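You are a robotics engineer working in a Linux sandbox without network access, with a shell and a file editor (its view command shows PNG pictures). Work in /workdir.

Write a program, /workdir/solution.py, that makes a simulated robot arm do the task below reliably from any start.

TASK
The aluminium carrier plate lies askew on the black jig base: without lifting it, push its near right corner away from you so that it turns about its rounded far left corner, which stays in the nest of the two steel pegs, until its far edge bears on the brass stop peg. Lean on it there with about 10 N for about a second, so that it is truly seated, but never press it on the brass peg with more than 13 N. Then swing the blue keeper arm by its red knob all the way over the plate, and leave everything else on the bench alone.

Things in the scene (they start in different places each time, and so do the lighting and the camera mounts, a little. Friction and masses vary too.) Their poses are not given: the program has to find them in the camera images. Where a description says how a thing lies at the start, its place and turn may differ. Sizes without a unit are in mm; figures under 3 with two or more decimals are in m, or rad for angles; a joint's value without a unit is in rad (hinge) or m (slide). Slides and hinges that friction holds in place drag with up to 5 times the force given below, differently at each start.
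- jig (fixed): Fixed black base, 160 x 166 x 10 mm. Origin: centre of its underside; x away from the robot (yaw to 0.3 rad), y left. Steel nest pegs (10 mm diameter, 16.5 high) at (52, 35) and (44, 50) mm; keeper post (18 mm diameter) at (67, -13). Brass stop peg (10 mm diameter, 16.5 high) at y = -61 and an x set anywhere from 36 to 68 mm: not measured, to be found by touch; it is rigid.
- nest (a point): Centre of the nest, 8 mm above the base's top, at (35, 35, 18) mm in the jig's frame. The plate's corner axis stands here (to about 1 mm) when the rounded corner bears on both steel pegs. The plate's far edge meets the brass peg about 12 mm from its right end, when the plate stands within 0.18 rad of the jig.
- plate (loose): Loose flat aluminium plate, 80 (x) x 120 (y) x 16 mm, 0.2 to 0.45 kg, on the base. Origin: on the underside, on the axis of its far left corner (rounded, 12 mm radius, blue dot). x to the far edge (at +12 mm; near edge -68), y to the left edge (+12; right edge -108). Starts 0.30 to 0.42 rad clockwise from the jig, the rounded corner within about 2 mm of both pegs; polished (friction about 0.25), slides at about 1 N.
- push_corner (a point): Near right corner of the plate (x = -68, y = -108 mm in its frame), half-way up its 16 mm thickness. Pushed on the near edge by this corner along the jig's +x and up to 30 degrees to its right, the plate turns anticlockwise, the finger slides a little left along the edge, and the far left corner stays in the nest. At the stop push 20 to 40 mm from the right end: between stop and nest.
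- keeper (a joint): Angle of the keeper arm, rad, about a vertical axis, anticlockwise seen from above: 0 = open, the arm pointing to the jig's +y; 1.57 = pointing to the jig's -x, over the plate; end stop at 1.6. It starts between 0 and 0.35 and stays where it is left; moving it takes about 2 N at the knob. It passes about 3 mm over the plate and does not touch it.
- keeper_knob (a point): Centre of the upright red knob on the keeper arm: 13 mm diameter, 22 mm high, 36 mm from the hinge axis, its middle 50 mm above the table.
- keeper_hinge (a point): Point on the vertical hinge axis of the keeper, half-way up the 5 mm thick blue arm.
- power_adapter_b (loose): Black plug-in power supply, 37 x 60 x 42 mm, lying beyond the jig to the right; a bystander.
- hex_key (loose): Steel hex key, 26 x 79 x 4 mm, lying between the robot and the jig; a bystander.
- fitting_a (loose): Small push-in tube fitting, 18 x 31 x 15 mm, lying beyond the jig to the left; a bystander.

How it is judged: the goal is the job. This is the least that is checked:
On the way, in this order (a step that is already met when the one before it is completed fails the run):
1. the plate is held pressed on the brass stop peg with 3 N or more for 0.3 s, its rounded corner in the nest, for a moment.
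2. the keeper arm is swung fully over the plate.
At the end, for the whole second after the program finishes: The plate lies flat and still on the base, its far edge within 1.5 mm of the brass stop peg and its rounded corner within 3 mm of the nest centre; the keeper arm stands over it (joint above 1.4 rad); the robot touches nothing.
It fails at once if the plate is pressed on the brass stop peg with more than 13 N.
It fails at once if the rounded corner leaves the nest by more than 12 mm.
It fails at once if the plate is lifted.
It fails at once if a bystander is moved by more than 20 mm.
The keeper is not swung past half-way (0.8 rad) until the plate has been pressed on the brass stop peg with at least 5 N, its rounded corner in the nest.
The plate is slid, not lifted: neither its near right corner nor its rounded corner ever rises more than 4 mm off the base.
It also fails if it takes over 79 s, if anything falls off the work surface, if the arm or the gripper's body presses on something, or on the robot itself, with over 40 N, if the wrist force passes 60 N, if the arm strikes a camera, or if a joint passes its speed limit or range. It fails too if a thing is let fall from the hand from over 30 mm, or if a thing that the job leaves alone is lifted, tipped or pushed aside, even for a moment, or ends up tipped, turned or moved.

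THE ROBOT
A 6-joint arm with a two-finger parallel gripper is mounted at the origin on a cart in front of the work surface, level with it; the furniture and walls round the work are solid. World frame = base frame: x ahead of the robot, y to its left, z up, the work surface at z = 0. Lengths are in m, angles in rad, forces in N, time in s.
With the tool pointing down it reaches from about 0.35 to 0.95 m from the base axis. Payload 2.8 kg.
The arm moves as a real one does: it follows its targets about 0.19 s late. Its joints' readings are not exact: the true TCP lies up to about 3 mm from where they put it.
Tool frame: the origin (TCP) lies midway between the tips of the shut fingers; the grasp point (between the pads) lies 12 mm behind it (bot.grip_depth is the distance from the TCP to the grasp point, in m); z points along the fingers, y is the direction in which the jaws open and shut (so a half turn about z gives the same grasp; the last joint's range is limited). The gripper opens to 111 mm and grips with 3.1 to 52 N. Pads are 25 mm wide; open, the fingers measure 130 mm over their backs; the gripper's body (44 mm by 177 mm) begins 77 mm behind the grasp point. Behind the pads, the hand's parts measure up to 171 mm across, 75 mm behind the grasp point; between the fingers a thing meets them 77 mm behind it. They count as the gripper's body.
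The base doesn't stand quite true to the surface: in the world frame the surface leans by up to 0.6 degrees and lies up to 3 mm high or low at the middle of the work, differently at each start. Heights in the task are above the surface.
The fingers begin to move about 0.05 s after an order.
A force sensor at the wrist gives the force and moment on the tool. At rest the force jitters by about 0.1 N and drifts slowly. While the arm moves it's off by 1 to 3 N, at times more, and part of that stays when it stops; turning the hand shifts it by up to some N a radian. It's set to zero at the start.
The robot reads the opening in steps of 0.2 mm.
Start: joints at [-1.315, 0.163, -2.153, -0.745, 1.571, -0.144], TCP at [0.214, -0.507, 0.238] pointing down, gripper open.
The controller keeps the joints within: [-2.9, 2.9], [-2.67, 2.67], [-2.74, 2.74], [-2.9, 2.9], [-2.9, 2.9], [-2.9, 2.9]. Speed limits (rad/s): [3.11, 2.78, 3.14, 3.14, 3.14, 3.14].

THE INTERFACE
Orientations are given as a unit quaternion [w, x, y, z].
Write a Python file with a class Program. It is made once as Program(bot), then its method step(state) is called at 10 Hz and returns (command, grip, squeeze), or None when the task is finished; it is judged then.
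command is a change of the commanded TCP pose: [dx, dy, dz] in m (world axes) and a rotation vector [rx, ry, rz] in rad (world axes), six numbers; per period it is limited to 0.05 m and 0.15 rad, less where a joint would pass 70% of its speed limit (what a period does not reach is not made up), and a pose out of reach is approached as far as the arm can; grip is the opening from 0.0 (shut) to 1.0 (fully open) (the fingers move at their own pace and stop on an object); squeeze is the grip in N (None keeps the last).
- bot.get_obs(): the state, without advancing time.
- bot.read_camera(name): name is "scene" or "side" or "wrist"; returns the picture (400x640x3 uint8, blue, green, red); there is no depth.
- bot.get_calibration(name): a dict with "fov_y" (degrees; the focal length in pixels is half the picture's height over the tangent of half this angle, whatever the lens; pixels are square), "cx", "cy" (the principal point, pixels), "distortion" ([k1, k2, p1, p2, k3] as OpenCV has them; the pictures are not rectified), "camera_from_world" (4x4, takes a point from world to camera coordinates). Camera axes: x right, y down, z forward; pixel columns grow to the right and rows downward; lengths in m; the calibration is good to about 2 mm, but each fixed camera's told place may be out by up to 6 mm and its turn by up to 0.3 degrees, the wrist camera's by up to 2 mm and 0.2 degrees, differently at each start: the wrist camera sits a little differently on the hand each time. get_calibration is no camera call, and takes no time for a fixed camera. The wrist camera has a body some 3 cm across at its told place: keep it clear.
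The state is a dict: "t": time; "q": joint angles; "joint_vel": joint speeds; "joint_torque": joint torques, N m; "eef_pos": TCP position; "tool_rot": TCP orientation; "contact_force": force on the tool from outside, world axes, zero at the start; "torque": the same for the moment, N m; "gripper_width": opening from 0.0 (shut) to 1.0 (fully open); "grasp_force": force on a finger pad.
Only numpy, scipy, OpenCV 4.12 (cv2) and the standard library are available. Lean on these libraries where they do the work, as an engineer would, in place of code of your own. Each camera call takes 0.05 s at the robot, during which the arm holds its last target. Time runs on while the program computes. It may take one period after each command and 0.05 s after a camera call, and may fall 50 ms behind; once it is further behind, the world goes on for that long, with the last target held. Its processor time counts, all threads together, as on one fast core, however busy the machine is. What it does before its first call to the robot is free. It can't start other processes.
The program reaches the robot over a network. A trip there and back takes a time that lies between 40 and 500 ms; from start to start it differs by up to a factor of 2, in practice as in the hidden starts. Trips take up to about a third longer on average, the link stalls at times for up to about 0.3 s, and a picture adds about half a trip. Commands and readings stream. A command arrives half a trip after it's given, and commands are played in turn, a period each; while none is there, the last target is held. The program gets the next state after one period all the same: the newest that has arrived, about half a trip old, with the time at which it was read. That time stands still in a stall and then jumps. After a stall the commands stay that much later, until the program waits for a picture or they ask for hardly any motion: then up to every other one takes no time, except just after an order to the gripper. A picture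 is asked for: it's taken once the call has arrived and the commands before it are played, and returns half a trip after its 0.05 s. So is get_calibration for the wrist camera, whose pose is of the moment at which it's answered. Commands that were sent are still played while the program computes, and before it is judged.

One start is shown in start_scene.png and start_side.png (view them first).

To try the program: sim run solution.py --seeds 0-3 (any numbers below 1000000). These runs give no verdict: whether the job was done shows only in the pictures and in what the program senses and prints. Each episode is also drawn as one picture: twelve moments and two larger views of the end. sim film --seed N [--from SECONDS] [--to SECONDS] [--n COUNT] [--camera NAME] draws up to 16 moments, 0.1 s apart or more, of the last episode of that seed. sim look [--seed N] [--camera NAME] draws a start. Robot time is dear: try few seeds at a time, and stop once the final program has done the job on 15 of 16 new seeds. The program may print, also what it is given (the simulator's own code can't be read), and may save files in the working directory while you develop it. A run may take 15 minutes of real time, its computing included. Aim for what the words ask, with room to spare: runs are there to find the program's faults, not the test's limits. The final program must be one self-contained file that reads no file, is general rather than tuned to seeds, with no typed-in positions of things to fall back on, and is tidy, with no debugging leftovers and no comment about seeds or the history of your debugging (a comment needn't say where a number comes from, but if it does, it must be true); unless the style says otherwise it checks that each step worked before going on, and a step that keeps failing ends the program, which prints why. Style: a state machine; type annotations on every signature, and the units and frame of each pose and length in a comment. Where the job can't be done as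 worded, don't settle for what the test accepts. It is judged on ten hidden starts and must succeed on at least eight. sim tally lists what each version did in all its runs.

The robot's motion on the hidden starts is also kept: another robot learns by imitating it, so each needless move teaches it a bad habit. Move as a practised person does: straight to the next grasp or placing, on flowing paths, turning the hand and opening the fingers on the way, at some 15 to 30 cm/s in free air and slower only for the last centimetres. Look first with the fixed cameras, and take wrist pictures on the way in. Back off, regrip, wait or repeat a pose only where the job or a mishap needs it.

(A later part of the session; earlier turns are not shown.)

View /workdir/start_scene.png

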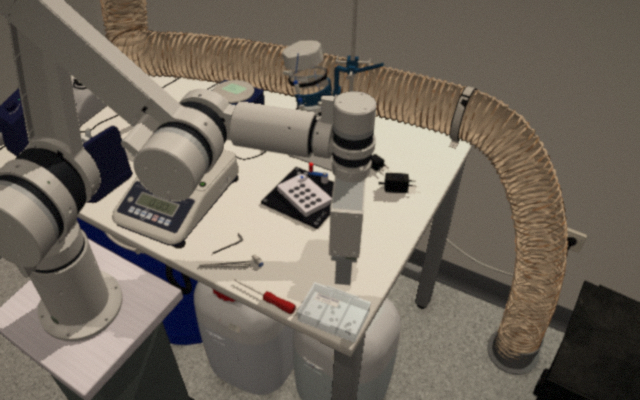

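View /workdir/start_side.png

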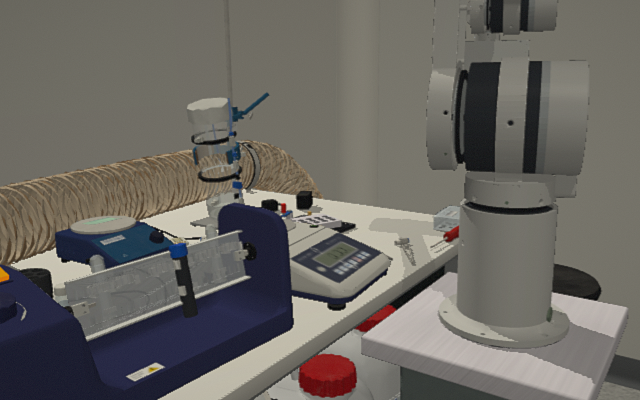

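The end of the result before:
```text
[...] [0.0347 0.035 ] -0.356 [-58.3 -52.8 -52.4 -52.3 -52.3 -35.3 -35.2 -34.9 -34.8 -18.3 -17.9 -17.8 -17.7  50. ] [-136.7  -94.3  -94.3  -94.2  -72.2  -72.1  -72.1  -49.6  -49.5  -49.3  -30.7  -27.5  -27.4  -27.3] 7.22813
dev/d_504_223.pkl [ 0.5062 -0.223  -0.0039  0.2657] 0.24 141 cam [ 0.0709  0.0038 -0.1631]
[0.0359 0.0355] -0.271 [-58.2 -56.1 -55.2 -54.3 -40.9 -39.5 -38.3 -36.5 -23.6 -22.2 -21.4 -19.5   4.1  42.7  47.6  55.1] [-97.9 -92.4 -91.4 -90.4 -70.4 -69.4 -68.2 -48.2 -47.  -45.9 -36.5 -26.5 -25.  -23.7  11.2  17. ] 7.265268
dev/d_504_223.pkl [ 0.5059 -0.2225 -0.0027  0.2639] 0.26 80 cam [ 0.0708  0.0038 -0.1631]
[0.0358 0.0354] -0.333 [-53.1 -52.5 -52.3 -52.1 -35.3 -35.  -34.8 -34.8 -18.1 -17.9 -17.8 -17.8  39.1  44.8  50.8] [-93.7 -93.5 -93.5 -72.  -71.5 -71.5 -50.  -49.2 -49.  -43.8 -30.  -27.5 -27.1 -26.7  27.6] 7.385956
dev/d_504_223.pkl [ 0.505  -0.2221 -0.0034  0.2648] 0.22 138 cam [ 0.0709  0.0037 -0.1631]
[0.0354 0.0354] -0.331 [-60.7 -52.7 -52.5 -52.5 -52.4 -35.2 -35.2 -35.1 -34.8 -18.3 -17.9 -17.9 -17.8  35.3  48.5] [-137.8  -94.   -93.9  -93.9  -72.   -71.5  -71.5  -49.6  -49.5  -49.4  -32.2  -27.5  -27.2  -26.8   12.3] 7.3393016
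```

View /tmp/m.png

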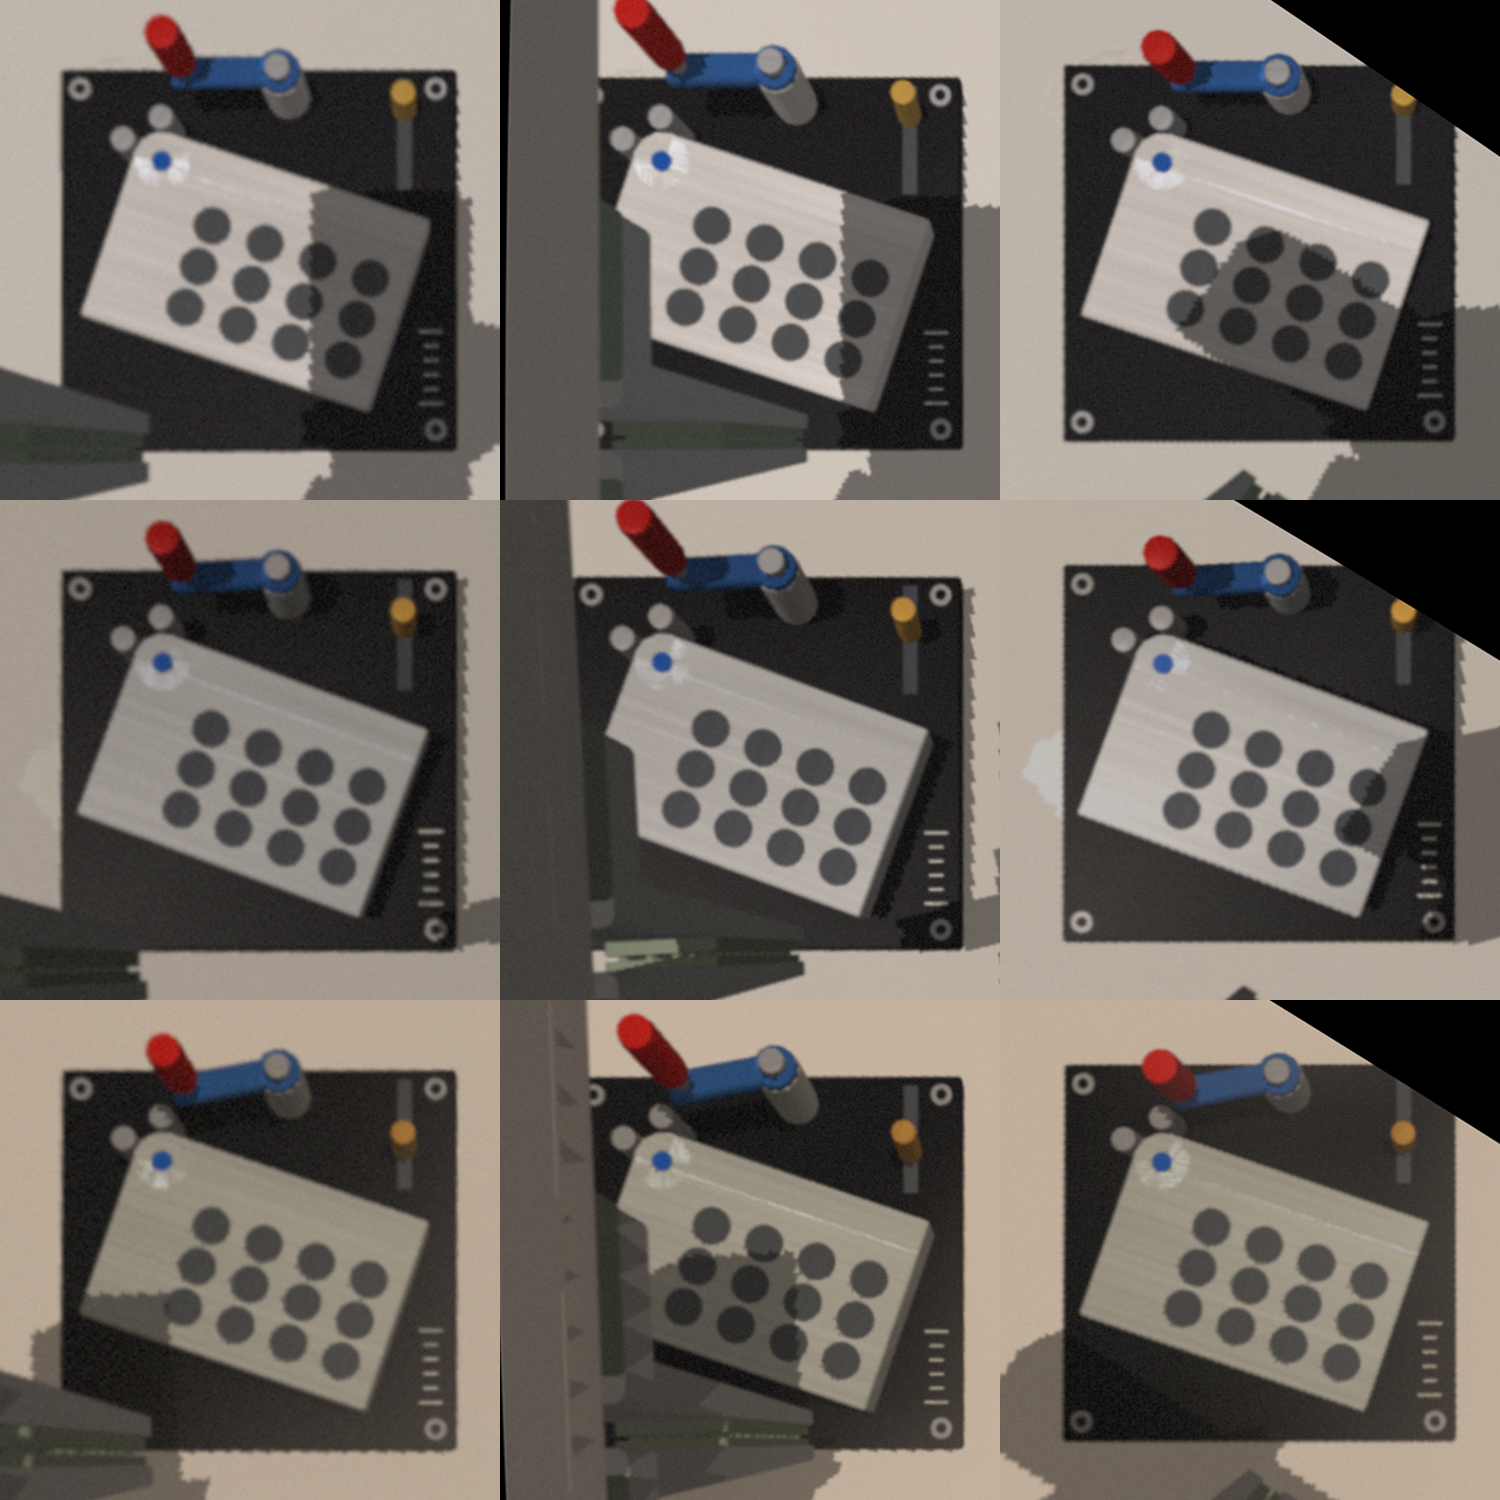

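```bash
cd /workdir; cat > dev/part1.py <<'E'
"""Seat the carrier plate on the jig's brass stop, then swing the keeper over it.

Units: m, rad, N, s, unless a comment says pixels.
Frames:
  world  robot base: x ahead, y left, z up.
  jig    centre of the base's underside: x away from the robot, y left, z up.
  plate  on the axis of the rounded corner: x to the far edge, y to the left edge;
         its heights are given as in the jig frame.
  tool   origin at the TCP, z along the fingers, y the way the jaws open.
"""
from __future__ import annotations

from collections import deque
from dataclasses import dataclass
from enum import Enum, auto
from typing import Any, Callable, Generator

import cv2
import numpy as np
from scipy.interpolate import BSpline
from scipy.ndimage import map_coordinates
from scipy.optimize import least_squares
from scipy.spatial.transform import Rotation

Array = np.ndarray

# Jig, m, jig frame.
BASE_HALF = np.array([0.080, 0.083])
BASE_TOP = 0.010
NEST = np.array([0.035, 0.035, 0.0])
PEG_RADIUS = 0.005
PEG_TOP = 0.0265
STOP_Y = -0.061
STOP_X_RANGE = (0.036, 0.068)
HINGE = np.array([0.067, -0.013, 0.0])
KNOB_ARM = 0.036
KNOB_RADIUS = 0.0065
KNOB_TOP = 0.061

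# Plate, m, plate frame. The dark dots on its top were measured in wrist pictures.
PLATE_FAR, PLATE_NEAR, PLATE_LEFT, PLATE_RIGHT = 0.012, -0.068, 0.012, -0.108
PLATE_TOP = 0.026
DOTS = [(x, y) for x in (-0.018, -0.035, -0.052) for y in (-0.027, -0.049, -0.071, -0.093)]
DOT_RADIUS = 0.0075
PLATE_START_ANGLE = -0.36  # rad from the jig, middle of the range in which it starts

UP = np.array([0.0, 0.0, 1.0])


class StepFailed(Exception):
    """A step of the job did not work; the message says why."""


def turn(angle: float) -> Array:
    """Rotation matrix for `angle` (rad) anticlockwise about z."""
    c, s = np.cos(angle), np.sin(angle)
    return np.array([[c, -s, 0.0], [s, c, 0.0], [0.0, 0.0, 1.0]])


def heading(angle: float) -> Array:
    """Level unit vector at `angle` (rad) anticlockwise from x."""
    return np.array([np.cos(angle), np.sin(angle), 0.0])


def knob_axis(keeper_angle: float) -> Array:
    """Foot of the knob's axis (m, jig frame) at a keeper angle (rad)."""
    return HINGE + KNOB_ARM * heading(keeper_angle + np.pi / 2)


# --------------------------------------------------------------------------- vision


@dataclass
class View:
    """A picture and the camera that took it."""

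    image: Array  # rows x columns x BGR
    lens: dict[str, Any]  # as from get_calibration
    camera_from_world: Array  # 4x4, m

    @property
    def eye(self) -> Array:
        """Camera centre, m, world frame."""
        return np.linalg.inv(self.camera_from_world)[:3, 3]

    @property
    def focal(self) -> float:
        """Focal length, pixels."""
        return self.image.shape[0] / 2 / np.tan(np.radians(self.lens["fov_y"]) / 2)

    def project(self, points: Array) -> Array:
        """Pixels (column, row) of points (m, world frame); far off-axis ones land outside."""
        local = points @ self.camera_from_world[:3, :3].T + self.camera_from_world[:3, 3]
        ray = local[..., :2] / np.maximum(local[..., 2:], 1e-3)
        x, y = ray[..., 0], ray[..., 1]
        k1, k2, p1, p2, k3 = self.lens["distortion"]
        r2 = np.minimum(x * x + y * y, 1.5)
        radial = 1 + r2 * (k1 + r2 * (k2 + r2 * k3))
        bent = np.stack([x * radial + 2 * p1 * x * y + p2 * (r2 + 2 * x * x),
                         y * radial + 2 * p2 * x * y + p1 * (r2 + 2 * y * y)], axis=-1)
        return bent * self.focal + (self.lens["cx"], self.lens["cy"])

    def top_view(self, xs: Array, ys: Array, height: float) -> Array:
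        """Brightness on the level grid xs (rows) by ys (columns) at a height; m, world frame."""
        grid = np.stack(np.meshgrid(xs, ys, [height], indexing="ij"), axis=-1)[:, :, 0]
        pixels = self.project(grid).astype(np.float32)
        return cv2.remap(self.image, pixels, None, cv2.INTER_LINEAR).max(axis=2).astype(np.float32)


@dataclass
class Layout:
    """Where the jig and the things on it stand."""

    origin: Array  # jig origin, m, world frame
    yaw: float  # jig's turn, rad, world frame
    pivot: Array  # plate origin, m, jig frame
    plate_angle: float = PLATE_START_ANGLE  # rad, jig frame
    stop_x: float = float(np.mean(STOP_X_RANGE))  # brass peg, m, jig frame
    keeper_angle: float = 0.0  # rad

    def world(self, points: Array) -> Array:
        """Jig frame to world frame, m."""
        return points @ turn(self.yaw).T + self.origin

    def jig(self, points: Array) -> Array:
        """World frame to jig frame, m."""
        return (points - self.origin) @ turn(self.yaw)

    def from_plate(self, points: Array) -> Array:
        """Plate frame to jig frame, m."""
        return points @ turn(self.plate_angle).T + self.pivot

    def stop_gap(self) -> float:
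        """Gap between the plate's far edge and the brass peg, m."""
        peg = np.array([self.stop_x, STOP_Y, 0.0]) - self.pivot
        return float(peg @ heading(self.plate_angle)) - PLATE_FAR - PEG_RADIUS

    def seated_angle(self) -> float:
        """Plate angle (rad, jig frame) at which it bears on the nest and the brass peg."""
        dx, dy = self.stop_x - NEST[0], STOP_Y - NEST[1]
        return float(np.arctan2(dy, dx) + np.arccos((PLATE_FAR + PEG_RADIUS) / np.hypot(dx, dy)))


def jig_template(yaw: float, cell: float) -> tuple[Array, Array, Array]:
    """Top-view weights of bare base, plate and surrounding table; yaw in rad, cell size in m."""
    ticks = np.arange(-30, 31) * cell
    points = np.stack(np.meshgrid(ticks, ticks, [0.0], indexing="ij"), axis=-1)[:, :, 0] @ turn(yaw)
    on_plate = (points - NEST) @ turn(PLATE_START_ANGLE)
    plate = ((on_plate[..., :2] > (PLATE_NEAR, PLATE_RIGHT))
             & (on_plate[..., :2] < (PLATE_FAR, PLATE_LEFT))).all(axis=-1)
    base = (np.abs(points[..., :2]) < BASE_HALF).all(axis=-1)
    table = (np.abs(points[..., :2]) < BASE_HALF + 0.02).all(axis=-1) & ~base
    return tuple((mask / mask.sum()).astype(np.float32) for mask in (base & ~plate, plate, table))


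def best_match(score: Callable[[Array, Array, Array], Array], xs: Array, ys: Array,
               yaw_step: float) -> tuple[Layout, float]:
    """Jig pose on the grid xs by ys (m, world frame) with the highest score, and that score."""
    yaws = np.arange(-0.3, 0.301, yaw_step)
    scores = np.array([score(*jig_template(yaw, xs[1] - xs[0])) for yaw in yaws])
    k, i, j = np.unravel_index(scores.argmax(), scores.shape)
    margin = (len(xs) - scores.shape[1]) // 2
    origin = np.array([xs[i + margin], ys[j + margin], 0.0])
    return Layout(origin, float(yaws[k]), NEST.copy()), float(scores[k, i, j])


def spot_jig(view: View) -> Layout:
    """Rough jig pose from a fixed camera: a black square with a light plate, on a bright table."""
    xs, ys = np.arange(0.12, 1.0, 0.004), np.arange(-0.7, 0.7, 0.004)
    top = view.top_view(xs, ys, BASE_TOP)
    top /= np.percentile(top, 95)
    black = np.interp(top, (0.25, 0.40), (1, 0)).astype(np.float32)
    light = np.interp(top, (0.40, 0.60), (0, 1)).astype(np.float32)
    white = np.interp(top, (0.75, 0.90), (0, 1)).astype(np.float32)

    def score(base: Array, plate: Array, table: Array) -> Array:
        return (cv2.matchTemplate(black - white, base, cv2.TM_CCORR).clip(0)
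                * cv2.matchTemplate(white - black, table, cv2.TM_CCORR).clip(0) ** 2
                * cv2.matchTemplate(light, plate, cv2.TM_CCORR))

    layout, quality = best_match(score, xs, ys, 0.1)
    if quality < 0.02:
        raise StepFailed("the scene camera does not show the jig")
    return layout


def centre_on_jig(view: View, rough: Layout) -> Layout:
    """Jig pose to a few mm from a wrist picture, given one that is good to a few cm."""
    ticks = np.arange(-42, 43) * 0.004
    xs, ys = rough.origin[0] + ticks, rough.origin[1] + ticks
    top = np.log(view.top_view(xs, ys, BASE_TOP).clip(20))

    def score(base: Array, plate: Array, table: Array) -> Array:
        return cv2.matchTemplate(top, 0.3 * plate + 0.7 * table - base, cv2.TM_CCORR)

    return best_match(score, xs, ys, 0.04)[0]


def circle(centre: Array, radius: float, count: int) -> tuple[Array, Array]:
    """Points (m) on a level circle, and their outward normals."""
    normals = np.array([heading(a) for a in np.arange(count) * 2 * np.pi / count])
    return centre + radius * normals, normals


def box_sides(low: Array, high: Array) -> list[tuple[Array, Array]]:
    """Points (m, z = 0) along each side of the rectangle low..high, and their outward normals."""
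    corners = np.array([[high[0], low[1], 0], [*high, 0], [low[0], high[1], 0], [*low, 0]])
    return [(np.linspace(corners[i], corners[(i + 1) % 4], 36)[3:-3],
             np.tile(heading(i * np.pi / 2), (30, 1))) for i in range(4)]


def base_edges(eye: Array) -> tuple[Array, Array]:
    """Base's silhouette from `eye` (m, jig frame); normals point from dark to light."""
    edges = [(points + UP * BASE_TOP * ((eye - points[0]) @ normals[0] < 0), normals)
             for points, normals in box_sides(-BASE_HALF, BASE_HALF)]
    return tuple(np.vstack(part) for part in zip(*edges))


def plate_edges(eye: Array) -> tuple[Array, Array]:
    """Plate's dots and its top edges that face away from `eye` (m, plate frame), dark to light."""
    edges = [circle(np.array([*dot, PLATE_TOP]), DOT_RADIUS, 12) for dot in DOTS]
    edges += [(points + UP * PLATE_TOP, -normals)
              for points, normals in box_sides((PLATE_NEAR, PLATE_RIGHT), (PLATE_FAR, PLATE_LEFT))
              if (eye - points[0]) @ normals[0] < 0]
    return tuple(np.vstack(part) for part in zip(*edges))


def sample(channel: Array, pixels: Array) -> Array:
    """Interpolated values of a one-channel picture at pixels (column, row)."""
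    return map_coordinates(channel, [pixels[..., 1], pixels[..., 0]], order=1, mode="nearest")


def in_sight(pixels: Array) -> Array:
    """Which pixels (column, row) of a wrist picture are in the frame and clear of the shut hand."""
    column, row = pixels[..., 0], pixels[..., 1]
    fingers = (row > 230) & (np.abs(column - 318) < 28 + 0.3 * (row - 230))
    return (column > 4) & (column < 635) & (row > 4) & (row < 318) & ~fingers


@dataclass
class Edges:
    """Places in a picture at which a model's edges were found."""

    points: Array  # the model's points, m, in the frame in which they were given
    pixels: Array  # where each was found (column, row)
    across: Array  # unit normal of each in the picture, dark to light

    def misfit(self, view: View, placed: Array) -> Array:
        """Distance in pixels across each edge to its point `placed` (m, world frame)."""
        return ((view.project(placed) - self.pixels) * self.across).sum(axis=1)


def trace(view: View, channel: Array, model: tuple[Array, Array],
          place: Callable[[Array], Array], reach: float) -> Edges:
    """Seek a rise of `channel` within `reach` pixels of model points; `place` takes them to world."""
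    points, normals = model
    pixels = view.project(place(points))
    along = view.project(place(points + 1e-3 * np.cross(UP, normals))) - pixels
    across = np.column_stack([-along[:, 1], along[:, 0]]) / np.linalg.norm(along, axis=1)[:, None]
    steps = np.arange(-reach - 1, reach + 1.01, 0.2)
    profile = sample(channel, pixels[:, None] + across[:, None] * steps[:, None])
    rise = profile[:, 10:] - profile[:, :-10]
    # Contrast picks the edge, so that shadows count for little; the steepest rise places it.
    picked = (rise / (profile[:, :-10].clip(0) + 15)).argmax(axis=1)
    nearby = np.abs(np.arange(rise.shape[1]) - picked[:, None]) <= 6
    rise = np.where(nearby, rise, 0.0)
    weight = (rise - 0.7 * rise.max(axis=1, keepdims=True)).clip(0) + 1e-9
    found = pixels + across * (weight @ steps[5:-5] / weight.sum(axis=1))[:, None]
    keep = in_sight(pixels) & in_sight(found) & (rise.max(axis=1) > 6)
    return Edges(points[keep], found[keep], across[keep])


def fit_jig_and_plate(view: View, guess: Layout) -> Layout:
    """Fit the base's outline and the plate's outline and dots to a wrist picture."""
    grey = cv2.GaussianBlur(cv2.cvtColor(view.image, cv2.COLOR_BGR2GRAY).astype(np.float32), (0, 0), 0.7)

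    def unpack(v: Array) -> Layout:
        return Layout(v[:3], v[3], np.array([v[4], v[5], 0.0]), v[6], guess.stop_x, guess.keeper_angle)

    def misfit(v: Array, base: Edges, plate: Edges | None) -> Array:
        layout, glare = unpack(v), v[7]  # glare: pixels by which light areas spread over dark ones
        parts = [base.misfit(view, layout.world(base.points)) - glare]
        if plate is not None:
            parts.append(plate.misfit(view, layout.world(layout.from_plate(plate.points))) - glare)
        return np.concatenate(parts)

    def dot_contrast(layout: Layout, angle: float) -> float:
        points, normals = (part @ turn(angle).T for part in plate_edges(np.zeros(3)))
        light, dark = (view.project(layout.world(layout.pivot + points + side * normals))
                       for side in (0.0015, -0.0025))
        return float((np.log((sample(grey, light) + 15) / (sample(grey, dark) + 15)) * in_sight(dark)).sum())

    scale = np.array([1e-3, 1e-3, 1e-3, 1e-2, 1e-3, 1e-3, 1e-2, 1.0])
    v = np.array([*guess.origin, guess.yaw, *guess.pivot[:2], guess.plate_angle, 0.0])
    for reach in (12, 5):
        layout = unpack(v)
        base = trace(view, grey, base_edges(layout.jig(view.eye)), layout.world, reach)
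        if len(base.points) < 30:
            raise StepFailed("the wrist camera does not show the jig")
        v[:4] = least_squares(lambda u: misfit(np.r_[u, v[4:]], base, None), v[:4], x_scale=scale[:4],
                              loss="cauchy", f_scale=reach / 6, max_nfev=10).x
    v[6] = max(np.arange(-0.48, 0.24, 0.02), key=lambda angle: dot_contrast(unpack(v), angle))
    for reach in (5, 3, 2):
        layout = unpack(v)
        eye = layout.jig(view.eye)
        base = trace(view, grey, base_edges(eye), layout.world, reach)
        plate = trace(view, grey, plate_edges((eye - layout.pivot) @ turn(layout.plate_angle)),
                      lambda points: layout.world(layout.from_plate(points)), reach)
        v = least_squares(misfit, v, args=(base, plate), x_scale=scale,
                          loss="cauchy", f_scale=reach / 6, max_nfev=10).x
    good = np.abs(misfit(v, base, plate)) < 0.8
    if good[:len(base.points)].sum() < 30 or good[len(base.points):].sum() < 70:
        raise StepFailed("the jig and the plate do not match the wrist picture")
    return unpack(v)


def fit_post(view: View, layout: Layout, colour: Array, top: Callable[[float], Array],
             radius: float, candidates: Array, name: str) -> float:
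    """Value near one of `candidates` that puts a coloured post's `top` (m, jig frame) where seen."""
    colour = cv2.GaussianBlur(colour, (0, 0), 0.7)
    rim, normals = circle(np.zeros(3), radius, 24)

    def strength(value: float) -> float:
        pixels = view.project(layout.world(top(value) + 0.7 * rim))
        return float((sample(colour, pixels) * in_sight(pixels)).mean())

    value = max(candidates, key=strength)
    if strength(value) < 20:
        raise StepFailed(f"the wrist camera does not show the {name}")
    for reach in (4, 2):
        edges = trace(view, colour, (rim, -normals), lambda points: layout.world(top(value) + points), reach)
        if len(edges.points) < 10:
            raise StepFailed(f"the outline of the {name} is not clear")
        value = least_squares(lambda u: edges.misfit(view, layout.world(top(u[0]) + edges.points)) - u[1],
                              [value, 0.0], x_scale="jac", loss="cauchy", f_scale=0.5, max_nfev=10).x[0]
    return float(value)


def find_stop(view: View, layout: Layout) -> float:
    """Brass peg's x, m, jig frame."""
    blue, _, red = cv2.split(view.image.astype(np.float32))
    return fit_post(view, layout, red - 1.3 * blue, lambda x: np.array([x, STOP_Y, PEG_TOP]), PEG_RADIUS,
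                    np.arange(STOP_X_RANGE[0] - 0.002, STOP_X_RANGE[1] + 0.003, 0.001), "brass peg")


def find_keeper(view: View, layout: Layout) -> float:
    """Keeper angle, rad."""
    _, green, red = cv2.split(view.image.astype(np.float32))
    return fit_post(view, layout, red - 1.3 * green, lambda angle: knob_axis(angle) + UP * KNOB_TOP,
                    KNOB_RADIUS, np.arange(-0.06, 1.68, 0.03), "red knob")
E
cat > dev/t1.py <<'E'
import sys,pickle,glob,time; sys.path.insert(0,'dev')
from part1 import *
import part1
np.set_printoptions(precision=4,suppress=True,linewidth=160)
for f in sorted(glob.glob('dev/d_*.pkl')):
    c,y,sh=pickle.load(open(f,'rb'))
    V=lambda s: View(s[1],s[2],s[2]['camera_from_world'])
    r=spot_jig(V(sh[0])); print(r.origin,r.yaw)
    for s in [s for s in sh if s[0]=='wrist'][1:]:
        v=V(s);t=time.process_time()
        l0=centre_on_jig(v,r); l=fit_jig_and_plate(v,l0)
        try: sx=find_stop(v,l)
        except StepFailed as e: sx=0
        k=find_keeper(v,l); dt=time.process_time()-t
        # dot centres
        grey=cv2.GaussianBlur(cv2.cvtColor(v.image,6).astype('f4'),(0,0),.7);D=[]
        pl=lambda p:l.world(l.from_plate(p))
        for d in DOTS:
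            e=trace(v,grey,circle(np.r_[d,PLATE_TOP],DOT_RADIUS,24),pl,2)
            D.append(least_squares(lambda u:e.misfit(v,pl(e.points+[u[0]*1e-3,u[1]*1e-3,0]))-u[2],[0,0,0.],loss='cauchy',f_scale=.3).x)
        D=np.array(D).reshape(3,4,3)
        print(l0.origin[:2],l.origin,'%.4f'%l.yaw,l.pivot[:2],'%.4f stop %.4f k %.3f  %.2fs'%(l.plate_angle,sx,k,dt),np.median(D[...,0],1).round(2),np.median(D[...,1],0).round(2),np.median(D[...,2]).round(2))
T=np.array([[ 0.5067, -0.8616, -0.0303, -0.4625],[-0.5944, -0.3237, -0.7362,  0.2335],[ 0.6245,  0.391 , -0.6761,  1.1112],[0,0,0,1]])
lens=dict(fov_y=40.07,cx=307,cy=192,distortion=[-.19,0,0,0,0])
ob=part1.best_match
def bm(score,xs,ys,st):
    S=np.array([score(*jig_template(y,.004)) for y in np.arange(-.3,.31,.1)]).max(0);o=[]
    for _ in range(2):
        i,j=np.unravel_index(S.argmax(),S.shape);o.append((round(float(S[i,j]),3),round(float(xs[i+30]),2),round(float(ys[j+30]),2)));S[max(0,i-20):i+20,max(0,j-20):j+20]=0
    print(o,round(o[0][0]/o[1][0],1));return ob(score,xs,ys,st)
part1.best_match=bm
for i in range(36): spot_jig(View(cv2.imread(f'dev/looks/s{i}.png'),lens,T))
E
python3 dev/t1.py
python3 -c "
import cv2,numpy as np,pickle,glob
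c,y,sh=pickle.load(open('dev/d_504_223.pkl','rb'))
a=sh[-1][1][0:200,220:460];b=sh[-2][1][50:250,130:370]
cv2.imwrite('/tmp/m.png',cv2.resize(np.hstack([a,b]),None,fx=4,fy=4,interpolation=2))"
```

View /tmp/m.png

```text
[ 0.42  -0.244  0.   ] -0.3
[ 0.416 -0.244] [ 0.4164 -0.2438  0.0009] -0.2947 [0.0351 0.035 ] -0.3210 stop 0.0628 k -0.009  0.14s [ 0.18  0.05 -0.11] [ 0.29  0.12 -0.07 -0.18] 0.26
Traceback (most recent call last):
  File "/workdir/dev/t1.py", line 14, in <module>
    k=find_keeper(v,l); dt=time.process_time()-t
  File "/workdir/dev/part1.py", line 349, in find_keeper
    return fit_post(view, layout, red - 1.3 * green, lambda angle: knob_axis(angle) + UP * KNOB_TOP,
  File "/workdir/dev/part1.py", line 329, in fit_post
    raise StepFailed(f"the wrist camera does not show the {name}")
part1.StepFailed: the wrist camera does not show the red knob
```

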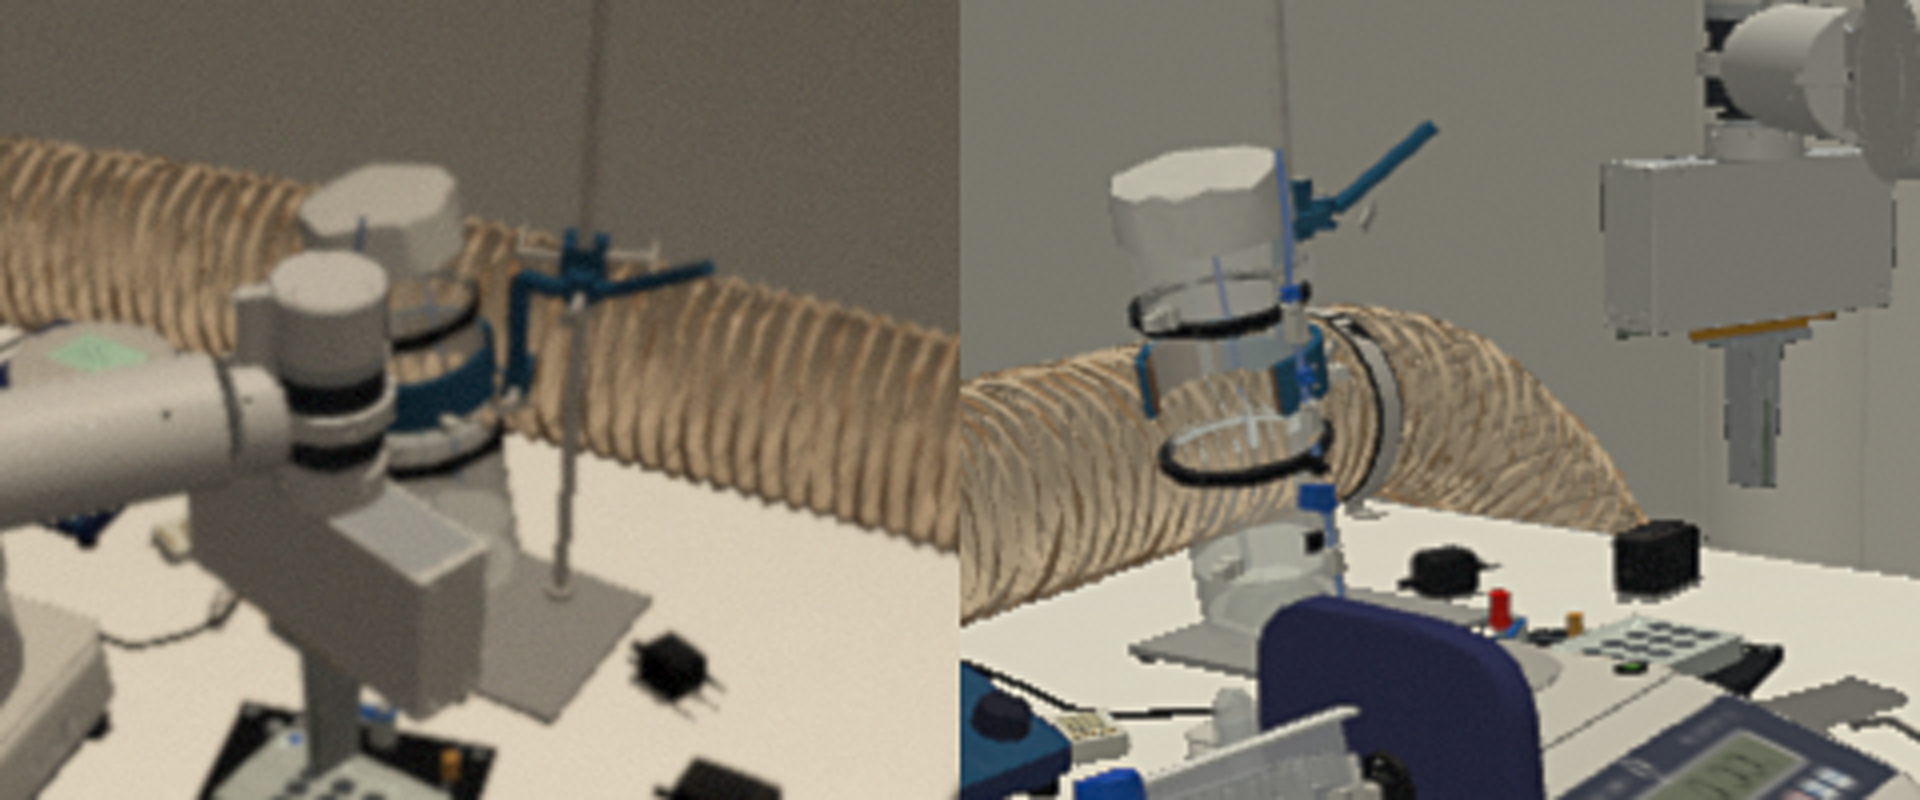

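```bash
cd /workdir; python3 - <<'E'
import sys,pickle; sys.path.insert(0,'dev')
from part1 import *
c,y,sh=pickle.load(open('dev/d_504_223.pkl','rb'))
V=lambda s: View(s[1],s[2],s[2]['camera_from_world'])
a,b=V(sh[-1]),V(sh[-2])
for n,p,q in [('lever',(398,67),(248,81.75)),('glass top',(315,49),(189,92.5)),('clamp',(366,64),(214,100)),('ring',(327,112),(201,164))]:
    r=least_squares(lambda x:np.r_[a.project(x)-p,b.project(x)-q],[.7,-.1,.2]);print(n,r.x.round(3),r.fun.round(1))
E
sed -i 's/        k=find_keeper(v,l); dt=time.process_time()-t/        try: k=find_keeper(v,l)\n        except StepFailed: k=9\n        dt=time.process_time()-t/' dev/t1.py; python3 dev/t1.py
```

```text
lever [ 0.724 -0.343  0.305] [ 0.   0.9 -0.5 -0.8]
glass top [ 0.72  -0.13   0.293] [ 0.   0.7 -0.3 -0.6]
clamp [ 0.757 -0.249  0.267] [ 0.   1.6 -0.8 -1.4]
ring [ 0.725 -0.162  0.122] [ 0.  -0.3  0.2  0.2]
[ 0.42  -0.244  0.   ] -0.3
[ 0.416 -0.244] [ 0.4164 -0.2438  0.0009] -0.2947 [0.0351 0.035 ] -0.3210 stop 0.0628 k -0.009  0.15s [ 0.18  0.05 -0.11] [ 0.29  0.12 -0.07 -0.18] 0.26
[ 0.416 -0.244] [ 0.4163 -0.2434  0.002 ] -0.2958 [0.0351 0.0349] -0.3209 stop 0.0628 k 9.000  0.14s [ 0.2   0.07 -0.09] [ 0.32  0.1  -0.05 -0.26] 0.15
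[ 0.416 -0.244] [ 0.4164 -0.2446  0.0019] -0.2939 [0.0347 0.0348] -0.3224 stop 0.0625 k -0.004  0.16s [ 0.09 -0.03 -0.16] [ 0.26  0.1  -0.03 -0.24] 0.24
[ 0.488 -0.264  0.   ] -0.19999999999999998
[ 0.488 -0.272] [ 0.4887 -0.2727 -0.004 ] -0.2511 [0.0346 0.0347] -0.3526 stop 0.0559 k 0.039  0.15s [ 0.2   0.08 -0.08] [ 0.29  0.1  -0.05 -0.19] 0.23
[ 0.492 -0.276] [ 0.4893 -0.2727 -0.0029] -0.2516 [0.0346 0.0346] -0.3529 stop 0.0560 k 9.000  0.14s [ 0.24  0.11 -0.08] [ 0.33  0.11 -0.07 -0.28] 0.08
[ 0.488 -0.276] [ 0.4884 -0.2735 -0.0031] -0.2512 [0.0341 0.0344] -0.3525 stop 0.0523 k 0.044  0.16s [ 0.09 -0.04 -0.17] [ 0.36  0.15  0.   -0.16] 0.22
[ 0.508 -0.22   0.   ] 0.3000000000000001
[ 0.508 -0.224] [ 0.5061 -0.2231 -0.0035] 0.2650 [0.0354 0.0351] -0.3302 stop 0.0472 k 0.156  0.14s [ 0.16 -0.03 -0.2 ] [ 0.32  0.14 -0.01 -0.24] 0.15
[ 0.508 -0.224] [ 0.5053 -0.2228 -0.0018] 0.2661 [0.0358 0.0348] -0.3307 stop 0.0472 k 9.000  0.15s [ 0.22  0.06 -0.03] [ 0.14  0.05 -0.08 -0.18] 0.09
[ 0.504 -0.224] [ 0.505  -0.2222 -0.0029] 0.2648 [0.0349 0.035 ] -0.3295 stop 0.0467 k 0.163  0.15s [ 0.09 -0.08 -0.33] [ 0.38  0.18 -0.01 -0.22] 0.1
[(0.188, 0.42, -0.24), (0.006, 0.75, -0.27)] 31.3
[(0.179, 0.48, -0.24), (0.01, 0.5, -0.34)] 17.9
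[(0.086, 0.48, -0.26), (0.006, 0.6, -0.28)] 14.3
[(0.083, 0.5, -0.36), (0.009, 0.62, -0.35)] 9.2
[(0.028, 0.6, 0.19), (0.026, 0.46, -0.35)] 1.1
[(0.049, 0.6, 0.17), (0.036, 0.45, -0.36)] 1.4
[(0.198, 0.42, -0.27), (0.031, 0.56, 0.13)] 6.4
[(0.138, 0.46, -0.26), (0.024, 0.62, 0.22)] 5.8
[(0.143, 0.47, -0.27), (0.033, 0.6, 0.15)] 4.3
[(0.063, 0.42, -0.4), (0.012, 0.73, 0.17)] 5.2
[(0.103, 0.46, -0.38), (0.011, 0.7, -0.28)] 9.4
[(0.088, 0.4, -0.41), (0.006, 0.75, 0.08)] 14.7
[(0.067, 0.44, -0.33), (0.011, 0.63, -0.38)] 6.1
[(0.045, 0.46, -0.35), (0.004, 0.3, 0.02)] 11.2
[(0.26, 0.43, -0.25), (0.008, 0.68, -0.3)] 32.5
[(0.293, 0.43, -0.19), (0.045, 0.68, 0.24)] 6.5
[(0.192, 0.5, -0.24), (0.039, 0.64, 0.2)] 4.9
[(0.097, 0.46, -0.29), (0.008, 0.64, 0.22)] 12.1
[(0.33, 0.42, -0.27), (0.009, 0.6, 0.14)] 36.7
[(0.112, 0.41, -0.33), (0.008, 0.7, -0.31)] 14.0
[(0.072, 0.43, -0.34), (0.03, 0.64, 0.17)] 2.4
[(0.078, 0.44, -0.37), (0.042, 0.62, 0.15)] 1.9
[(0.057, 0.44, -0.41), (0.023, 0.64, 0.18)] 2.5
[(0.046, 0.5, -0.35), (0.009, 0.59, -0.38)] 5.1
[(0.066, 0.44, -0.31), (0.043, 0.62, 0.22)] 1.5
[(0.036, 0.38, -0.37), (0.014, 0.58, -0.42)] 2.6
[(0.123, 0.42, -0.31), (0.019, 0.64, -0.39)] 6.5
[(0.055, 0.42, -0.4), (0.018, 0.66, 0.22)] 3.1
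[(0.063, 0.46, -0.34), (0.007, 0.7, 0.17)] 9.0
[(0.142, 0.38, -0.32), (0.014, 0.61, -0.38)] 10.1
[(0.075, 0.43, -0.35), (0.017, 0.66, 0.23)] 4.4
[(0.079, 0.47, -0.29), (0.029, 0.7, 0.23)] 2.7
[(0.06, 0.46, -0.38), (0.049, 0.62, 0.24)] 1.2
[(0.168, 0.47, -0.28), (0.028, 0.63, 0.19)] 6.0
[(0.028, 0.44, -0.36), (0.026, 0.62, 0.21)] 1.1
[(0.108, 0.54, -0.36), (0.007, 0.66, -0.32)] 15.4
```

```bash
cd /workdir; cat > dev/t2.py <<'E'
import sys,pickle,glob,time; sys.path.insert(0,'dev')
from part1 import *
np.set_printoptions(precision=2,suppress=True,linewidth=200)
for f in sorted(glob.glob('dev/d_*.pkl')):
    c,y,sh=pickle.load(open(f,'rb'))
    V=lambda s: View(s[1],s[2],s[2]['camera_from_world'])
    r=spot_jig(V(sh[0]))
    for s in [s for s in sh if s[0]=='wrist'][1:]:
        v=V(s); l=fit_jig_and_plate(v,centre_on_jig(v,r))
        grey=cv2.GaussianBlur(cv2.cvtColor(v.image,6).astype('f4'),(0,0),.7)
        pl=lambda p:l.world(l.from_plate(p))
        def res(m,p):
            e=trace(v,grey,m,p,2); return np.median(e.misfit(v,p(e.points))) if len(e.points)>3 else np.nan
        P,N=base_edges(l.jig(v.eye)); b=[res((P[i:i+30],N[i:i+30]),l.world) for i in range(0,120,30)]
        pp=[res((p+UP*PLATE_TOP,-n),pl) for p,n in box_sides((PLATE_NEAR, PLATE_RIGHT), (PLATE_FAR, PLATE_LEFT))]
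        C=[]
        for q,rr in [((.052,.035,.0265),.005),((.044,.05,.0265),.005)]+[((a*.072,b_*.075,.011),.0045) for a in(1,-1) for b_ in (1,-1)]:
            m=circle(np.array(q),rr,24);e=trace(v,grey,(m[0],-m[1]),l.world,3)
            C+=list(least_squares(lambda u:e.misfit(v,l.world(e.points+[u[0]*1e-3,u[1]*1e-3,0]))-u[2],[0,0,0.],loss='cauchy',f_scale=.3).x[:2]) if len(e.points)>12 else [np.nan]*2
        print(np.array(b),P[::30,2]*100,np.array(pp),np.array(C))
        # finger tip
        print('   tip',[ (r_,) for r_ in []], end='\r')
T=np.array([[ 0.5067, -0.8616, -0.0303, -0.4625],[-0.5944, -0.3237, -0.7362,  0.2335],[ 0.6245,  0.391 , -0.6761,  1.1112],[0,0,0,1]])
lens=dict(fov_y=40.07,cx=307,cy=192,distortion=[-.19,0,0,0,0])
xs, ys = np.arange(0.12, 1.0, 0.004), np.arange(-0.7, 0.7, 0.004)
out=[]
for i in range(36):
    top=View(cv2.imread(f'dev/looks/s{i}.png'),lens,T).top_view(xs,ys,.01); top/=np.percentile(top,95)
    black = np.interp(top, (0.25, 0.40), (1, 0)).astype(np.float32)
    light = np.interp(top, (0.40, 0.60), (0, 1)).astype(np.float32)
    white = np.interp(top, (0.75, 0.90), (0, 1)).astype(np.float32)
    cc=lambda a,t:cv2.matchTemplate(a,t,cv2.TM_CCORR)
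    S=[]
    for yaw in np.arange(-.3,.31,.1):
        b,p,t=jig_template(yaw,.004)
        sq=((b>0)|(p>0)).astype('f4');E=[]
        for ax in (0,1):
            for sg in (1,-1):
                side=(sq-np.roll(sq,-sg,ax)).clip(0); 
                E.append(cc(np.roll(black,2*sg,ax)*np.roll(white,-2*sg,ax),side/side.sum()))
        E=np.array(E)
        S.append(cc(black-white,b).clip(0)*cc(white-black,t).clip(0)*cc(light,p)*(E[0]+E[1])*(E[2]+E[3]))
    S=np.max(S,0);o=[]
    for _ in range(2):
        i,j=np.unravel_index(S.argmax(),S.shape);o.append((round(float(S[i,j]),4),round(float(xs[i+30]),2),round(float(ys[j+30]),2)));S[max(0,i-20):i+20,max(0,j-20):j+20]=0
    print(o,round(o[0][0]/(o[1][0]+1e-5),1))
c,y,sh=pickle.load(open('dev/d_416_243.pkl','rb'));a=sh[5][1]
c,y,sh=pickle.load(open('dev/d_504_223.pkl','rb'));b=sh[5][1]
cv2.imwrite('/tmp/m.png',cv2.resize(np.hstack([a[220:340,260:380],b[220:340,260:380]]),None,fx=6,fy=6,interpolation=2))
E
python3 dev/t2.py
```

View /tmp/m.png

```text
[0.4  0.25 0.38 0.26] [1. 1. 0. 1.] [0.22 0.19 0.58 1.66] [ 1.31  0.6   0.49  0.97 -0.41 -0.37 -0.32  1.01   nan   nan  1.08  0.96]
   tip [][0.38  nan 0.28 0.18] [1. 1. 1. 0.] [0.    nan  nan 0.63] [  nan   nan   nan   nan   nan   nan -0.46  0.82   nan   nan  1.06  0.61]
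   tip [][0.78 0.29 0.29 0.37] [1. 1. 1. 1.] [0.27 0.26 0.19 0.62] [ 0.72  0.5  -0.1   0.62 -0.81 -0.46   nan   nan  0.54 -0.35  0.76  0.93]
   tip [][0.4  0.1  0.32 0.16] [1. 1. 0. 1.] [0.08 0.18 0.18 0.94] [ 1.29  0.59  0.58  0.79 -0.26 -0.44 -0.48  0.93   nan   nan  1.22  1.04]
   tip [][0.31  nan 0.36 0.14] [1. 1. 1. 0.] [-0.02   nan  0.18  0.29] [ 1.33  0.53   nan   nan   nan   nan -0.39  0.73   nan   nan  1.06  0.67]
   tip [][0.28 0.28 0.23 0.26] [1. 1. 1. 1.] [ 0.11  0.23 -0.09  0.41] [ 0.79  0.48  0.07  0.58 -0.68 -0.55   nan   nan  0.71 -0.39  0.96  0.87]
   tip [][0.16 0.19 0.18 0.18] [1. 1. 0. 1.] [0.13 0.06 0.32 0.94] [ 1.68  0.55  0.87  0.79 -0.28 -0.61 -0.18  0.98   nan   nan  1.36  0.95]
   tip [][0.29  nan 0.93 0.07] [1. 1. 1. 0.] [-0.05   nan  0.24  0.64] [ 1.73 -0.02   nan   nan   nan   nan -0.25  0.47   nan   nan  1.7   0.74]
   tip [][0.35 0.19 0.27 0.16] [1. 1. 1. 1.] [0.25 0.1  0.2  0.55] [ 1.17  0.49  0.42  0.64 -0.58 -0.66   nan   nan  0.79  0.08  0.89  0.88]
   tip [][(0.1505, 0.42, -0.25), (0.0002, 0.76, -0.27)] 716.7
[(0.3448, 0.47, -0.25), (0.001, 0.55, -0.4)] 341.4
[(0.0688, 0.48, -0.26), (0.0003, 0.24, 0.01)] 221.9
[(0.1296, 0.5, -0.36), (0.0009, 0.62, -0.34)] 142.4
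[(0.0164, 0.46, -0.35), (0.0042, 0.7, 0.15)] 3.9
[(0.0303, 0.44, -0.36), (0.0029, 0.6, 0.16)] 10.4
[(0.3342, 0.42, -0.27), (0.0055, 0.66, 0.12)] 60.7
[(0.1395, 0.46, -0.26), (0.0008, 0.58, -0.28)] 172.2
[(0.1425, 0.47, -0.28), (0.0027, 0.71, 0.12)] 52.6
[(0.0771, 0.42, -0.41), (0.0032, 0.54, -0.51)] 24.0
[(0.0581, 0.46, -0.38), (0.0003, 0.33, 0.09)] 187.4
[(0.0575, 0.4, -0.41), (0.0008, 0.24, -0.03)] 71.0
[(0.047, 0.43, -0.33), (0.0022, 0.63, -0.38)] 21.3
[(0.0361, 0.46, -0.36), (0.0006, 0.3, 0.02)] 59.2
[(0.3067, 0.43, -0.26), (0.0011, 0.3, 0.05)] 276.3
[(0.3116, 0.43, -0.19), (0.0009, 0.68, 0.23)] 342.4
[(0.3375, 0.5, -0.24), (0.0024, 0.74, 0.13)] 140.0
[(0.1278, 0.46, -0.29), (0.0014, 0.32, 0.06)] 90.6
[(0.3834, 0.42, -0.27), (0.0019, 0.71, 0.1)] 200.7
[(0.1247, 0.41, -0.33), (0.0005, 0.33, 0.05)] 244.5
[(0.1036, 0.43, -0.34), (0.002, 0.31, 0.04)] 51.5
[(0.0771, 0.44, -0.37), (0.0067, 0.72, 0.11)] 11.5
[(0.0491, 0.44, -0.41), (0.0018, 0.74, 0.14)] 27.1
[(0.0191, 0.5, -0.34), (0.0012, 0.6, -0.37)] 15.8
[(0.0662, 0.43, -0.31), (0.0035, 0.62, 0.21)] 18.9
[(0.021, 0.38, -0.37), (0.0011, 0.71, 0.09)] 18.9
[(0.1676, 0.42, -0.31), (0.0026, 0.64, -0.39)] 64.2
[(0.0951, 0.42, -0.4), (0.003, 0.75, 0.16)] 31.6
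[(0.034, 0.45, -0.34), (0.0017, 0.7, 0.15)] 19.9
[(0.1971, 0.38, -0.32), (0.0017, 0.6, -0.39)] 115.3
[(0.0963, 0.42, -0.35), (0.0026, 0.76, 0.17)] 36.9
[(0.0656, 0.47, -0.29), (0.0011, 0.24, -0.01)] 59.1
[(0.0511, 0.46, -0.38), (0.0032, 0.62, 0.23)] 15.9
[(0.201, 0.47, -0.28), (0.001, 0.73, 0.15)] 199.0
[(0.0097, 0.44, -0.36), (0.0009, 0.54, -0.38)] 10.7
[(0.1153, 0.54, -0.36), (0.0028, 0.34, 0.02)] 41.0
```

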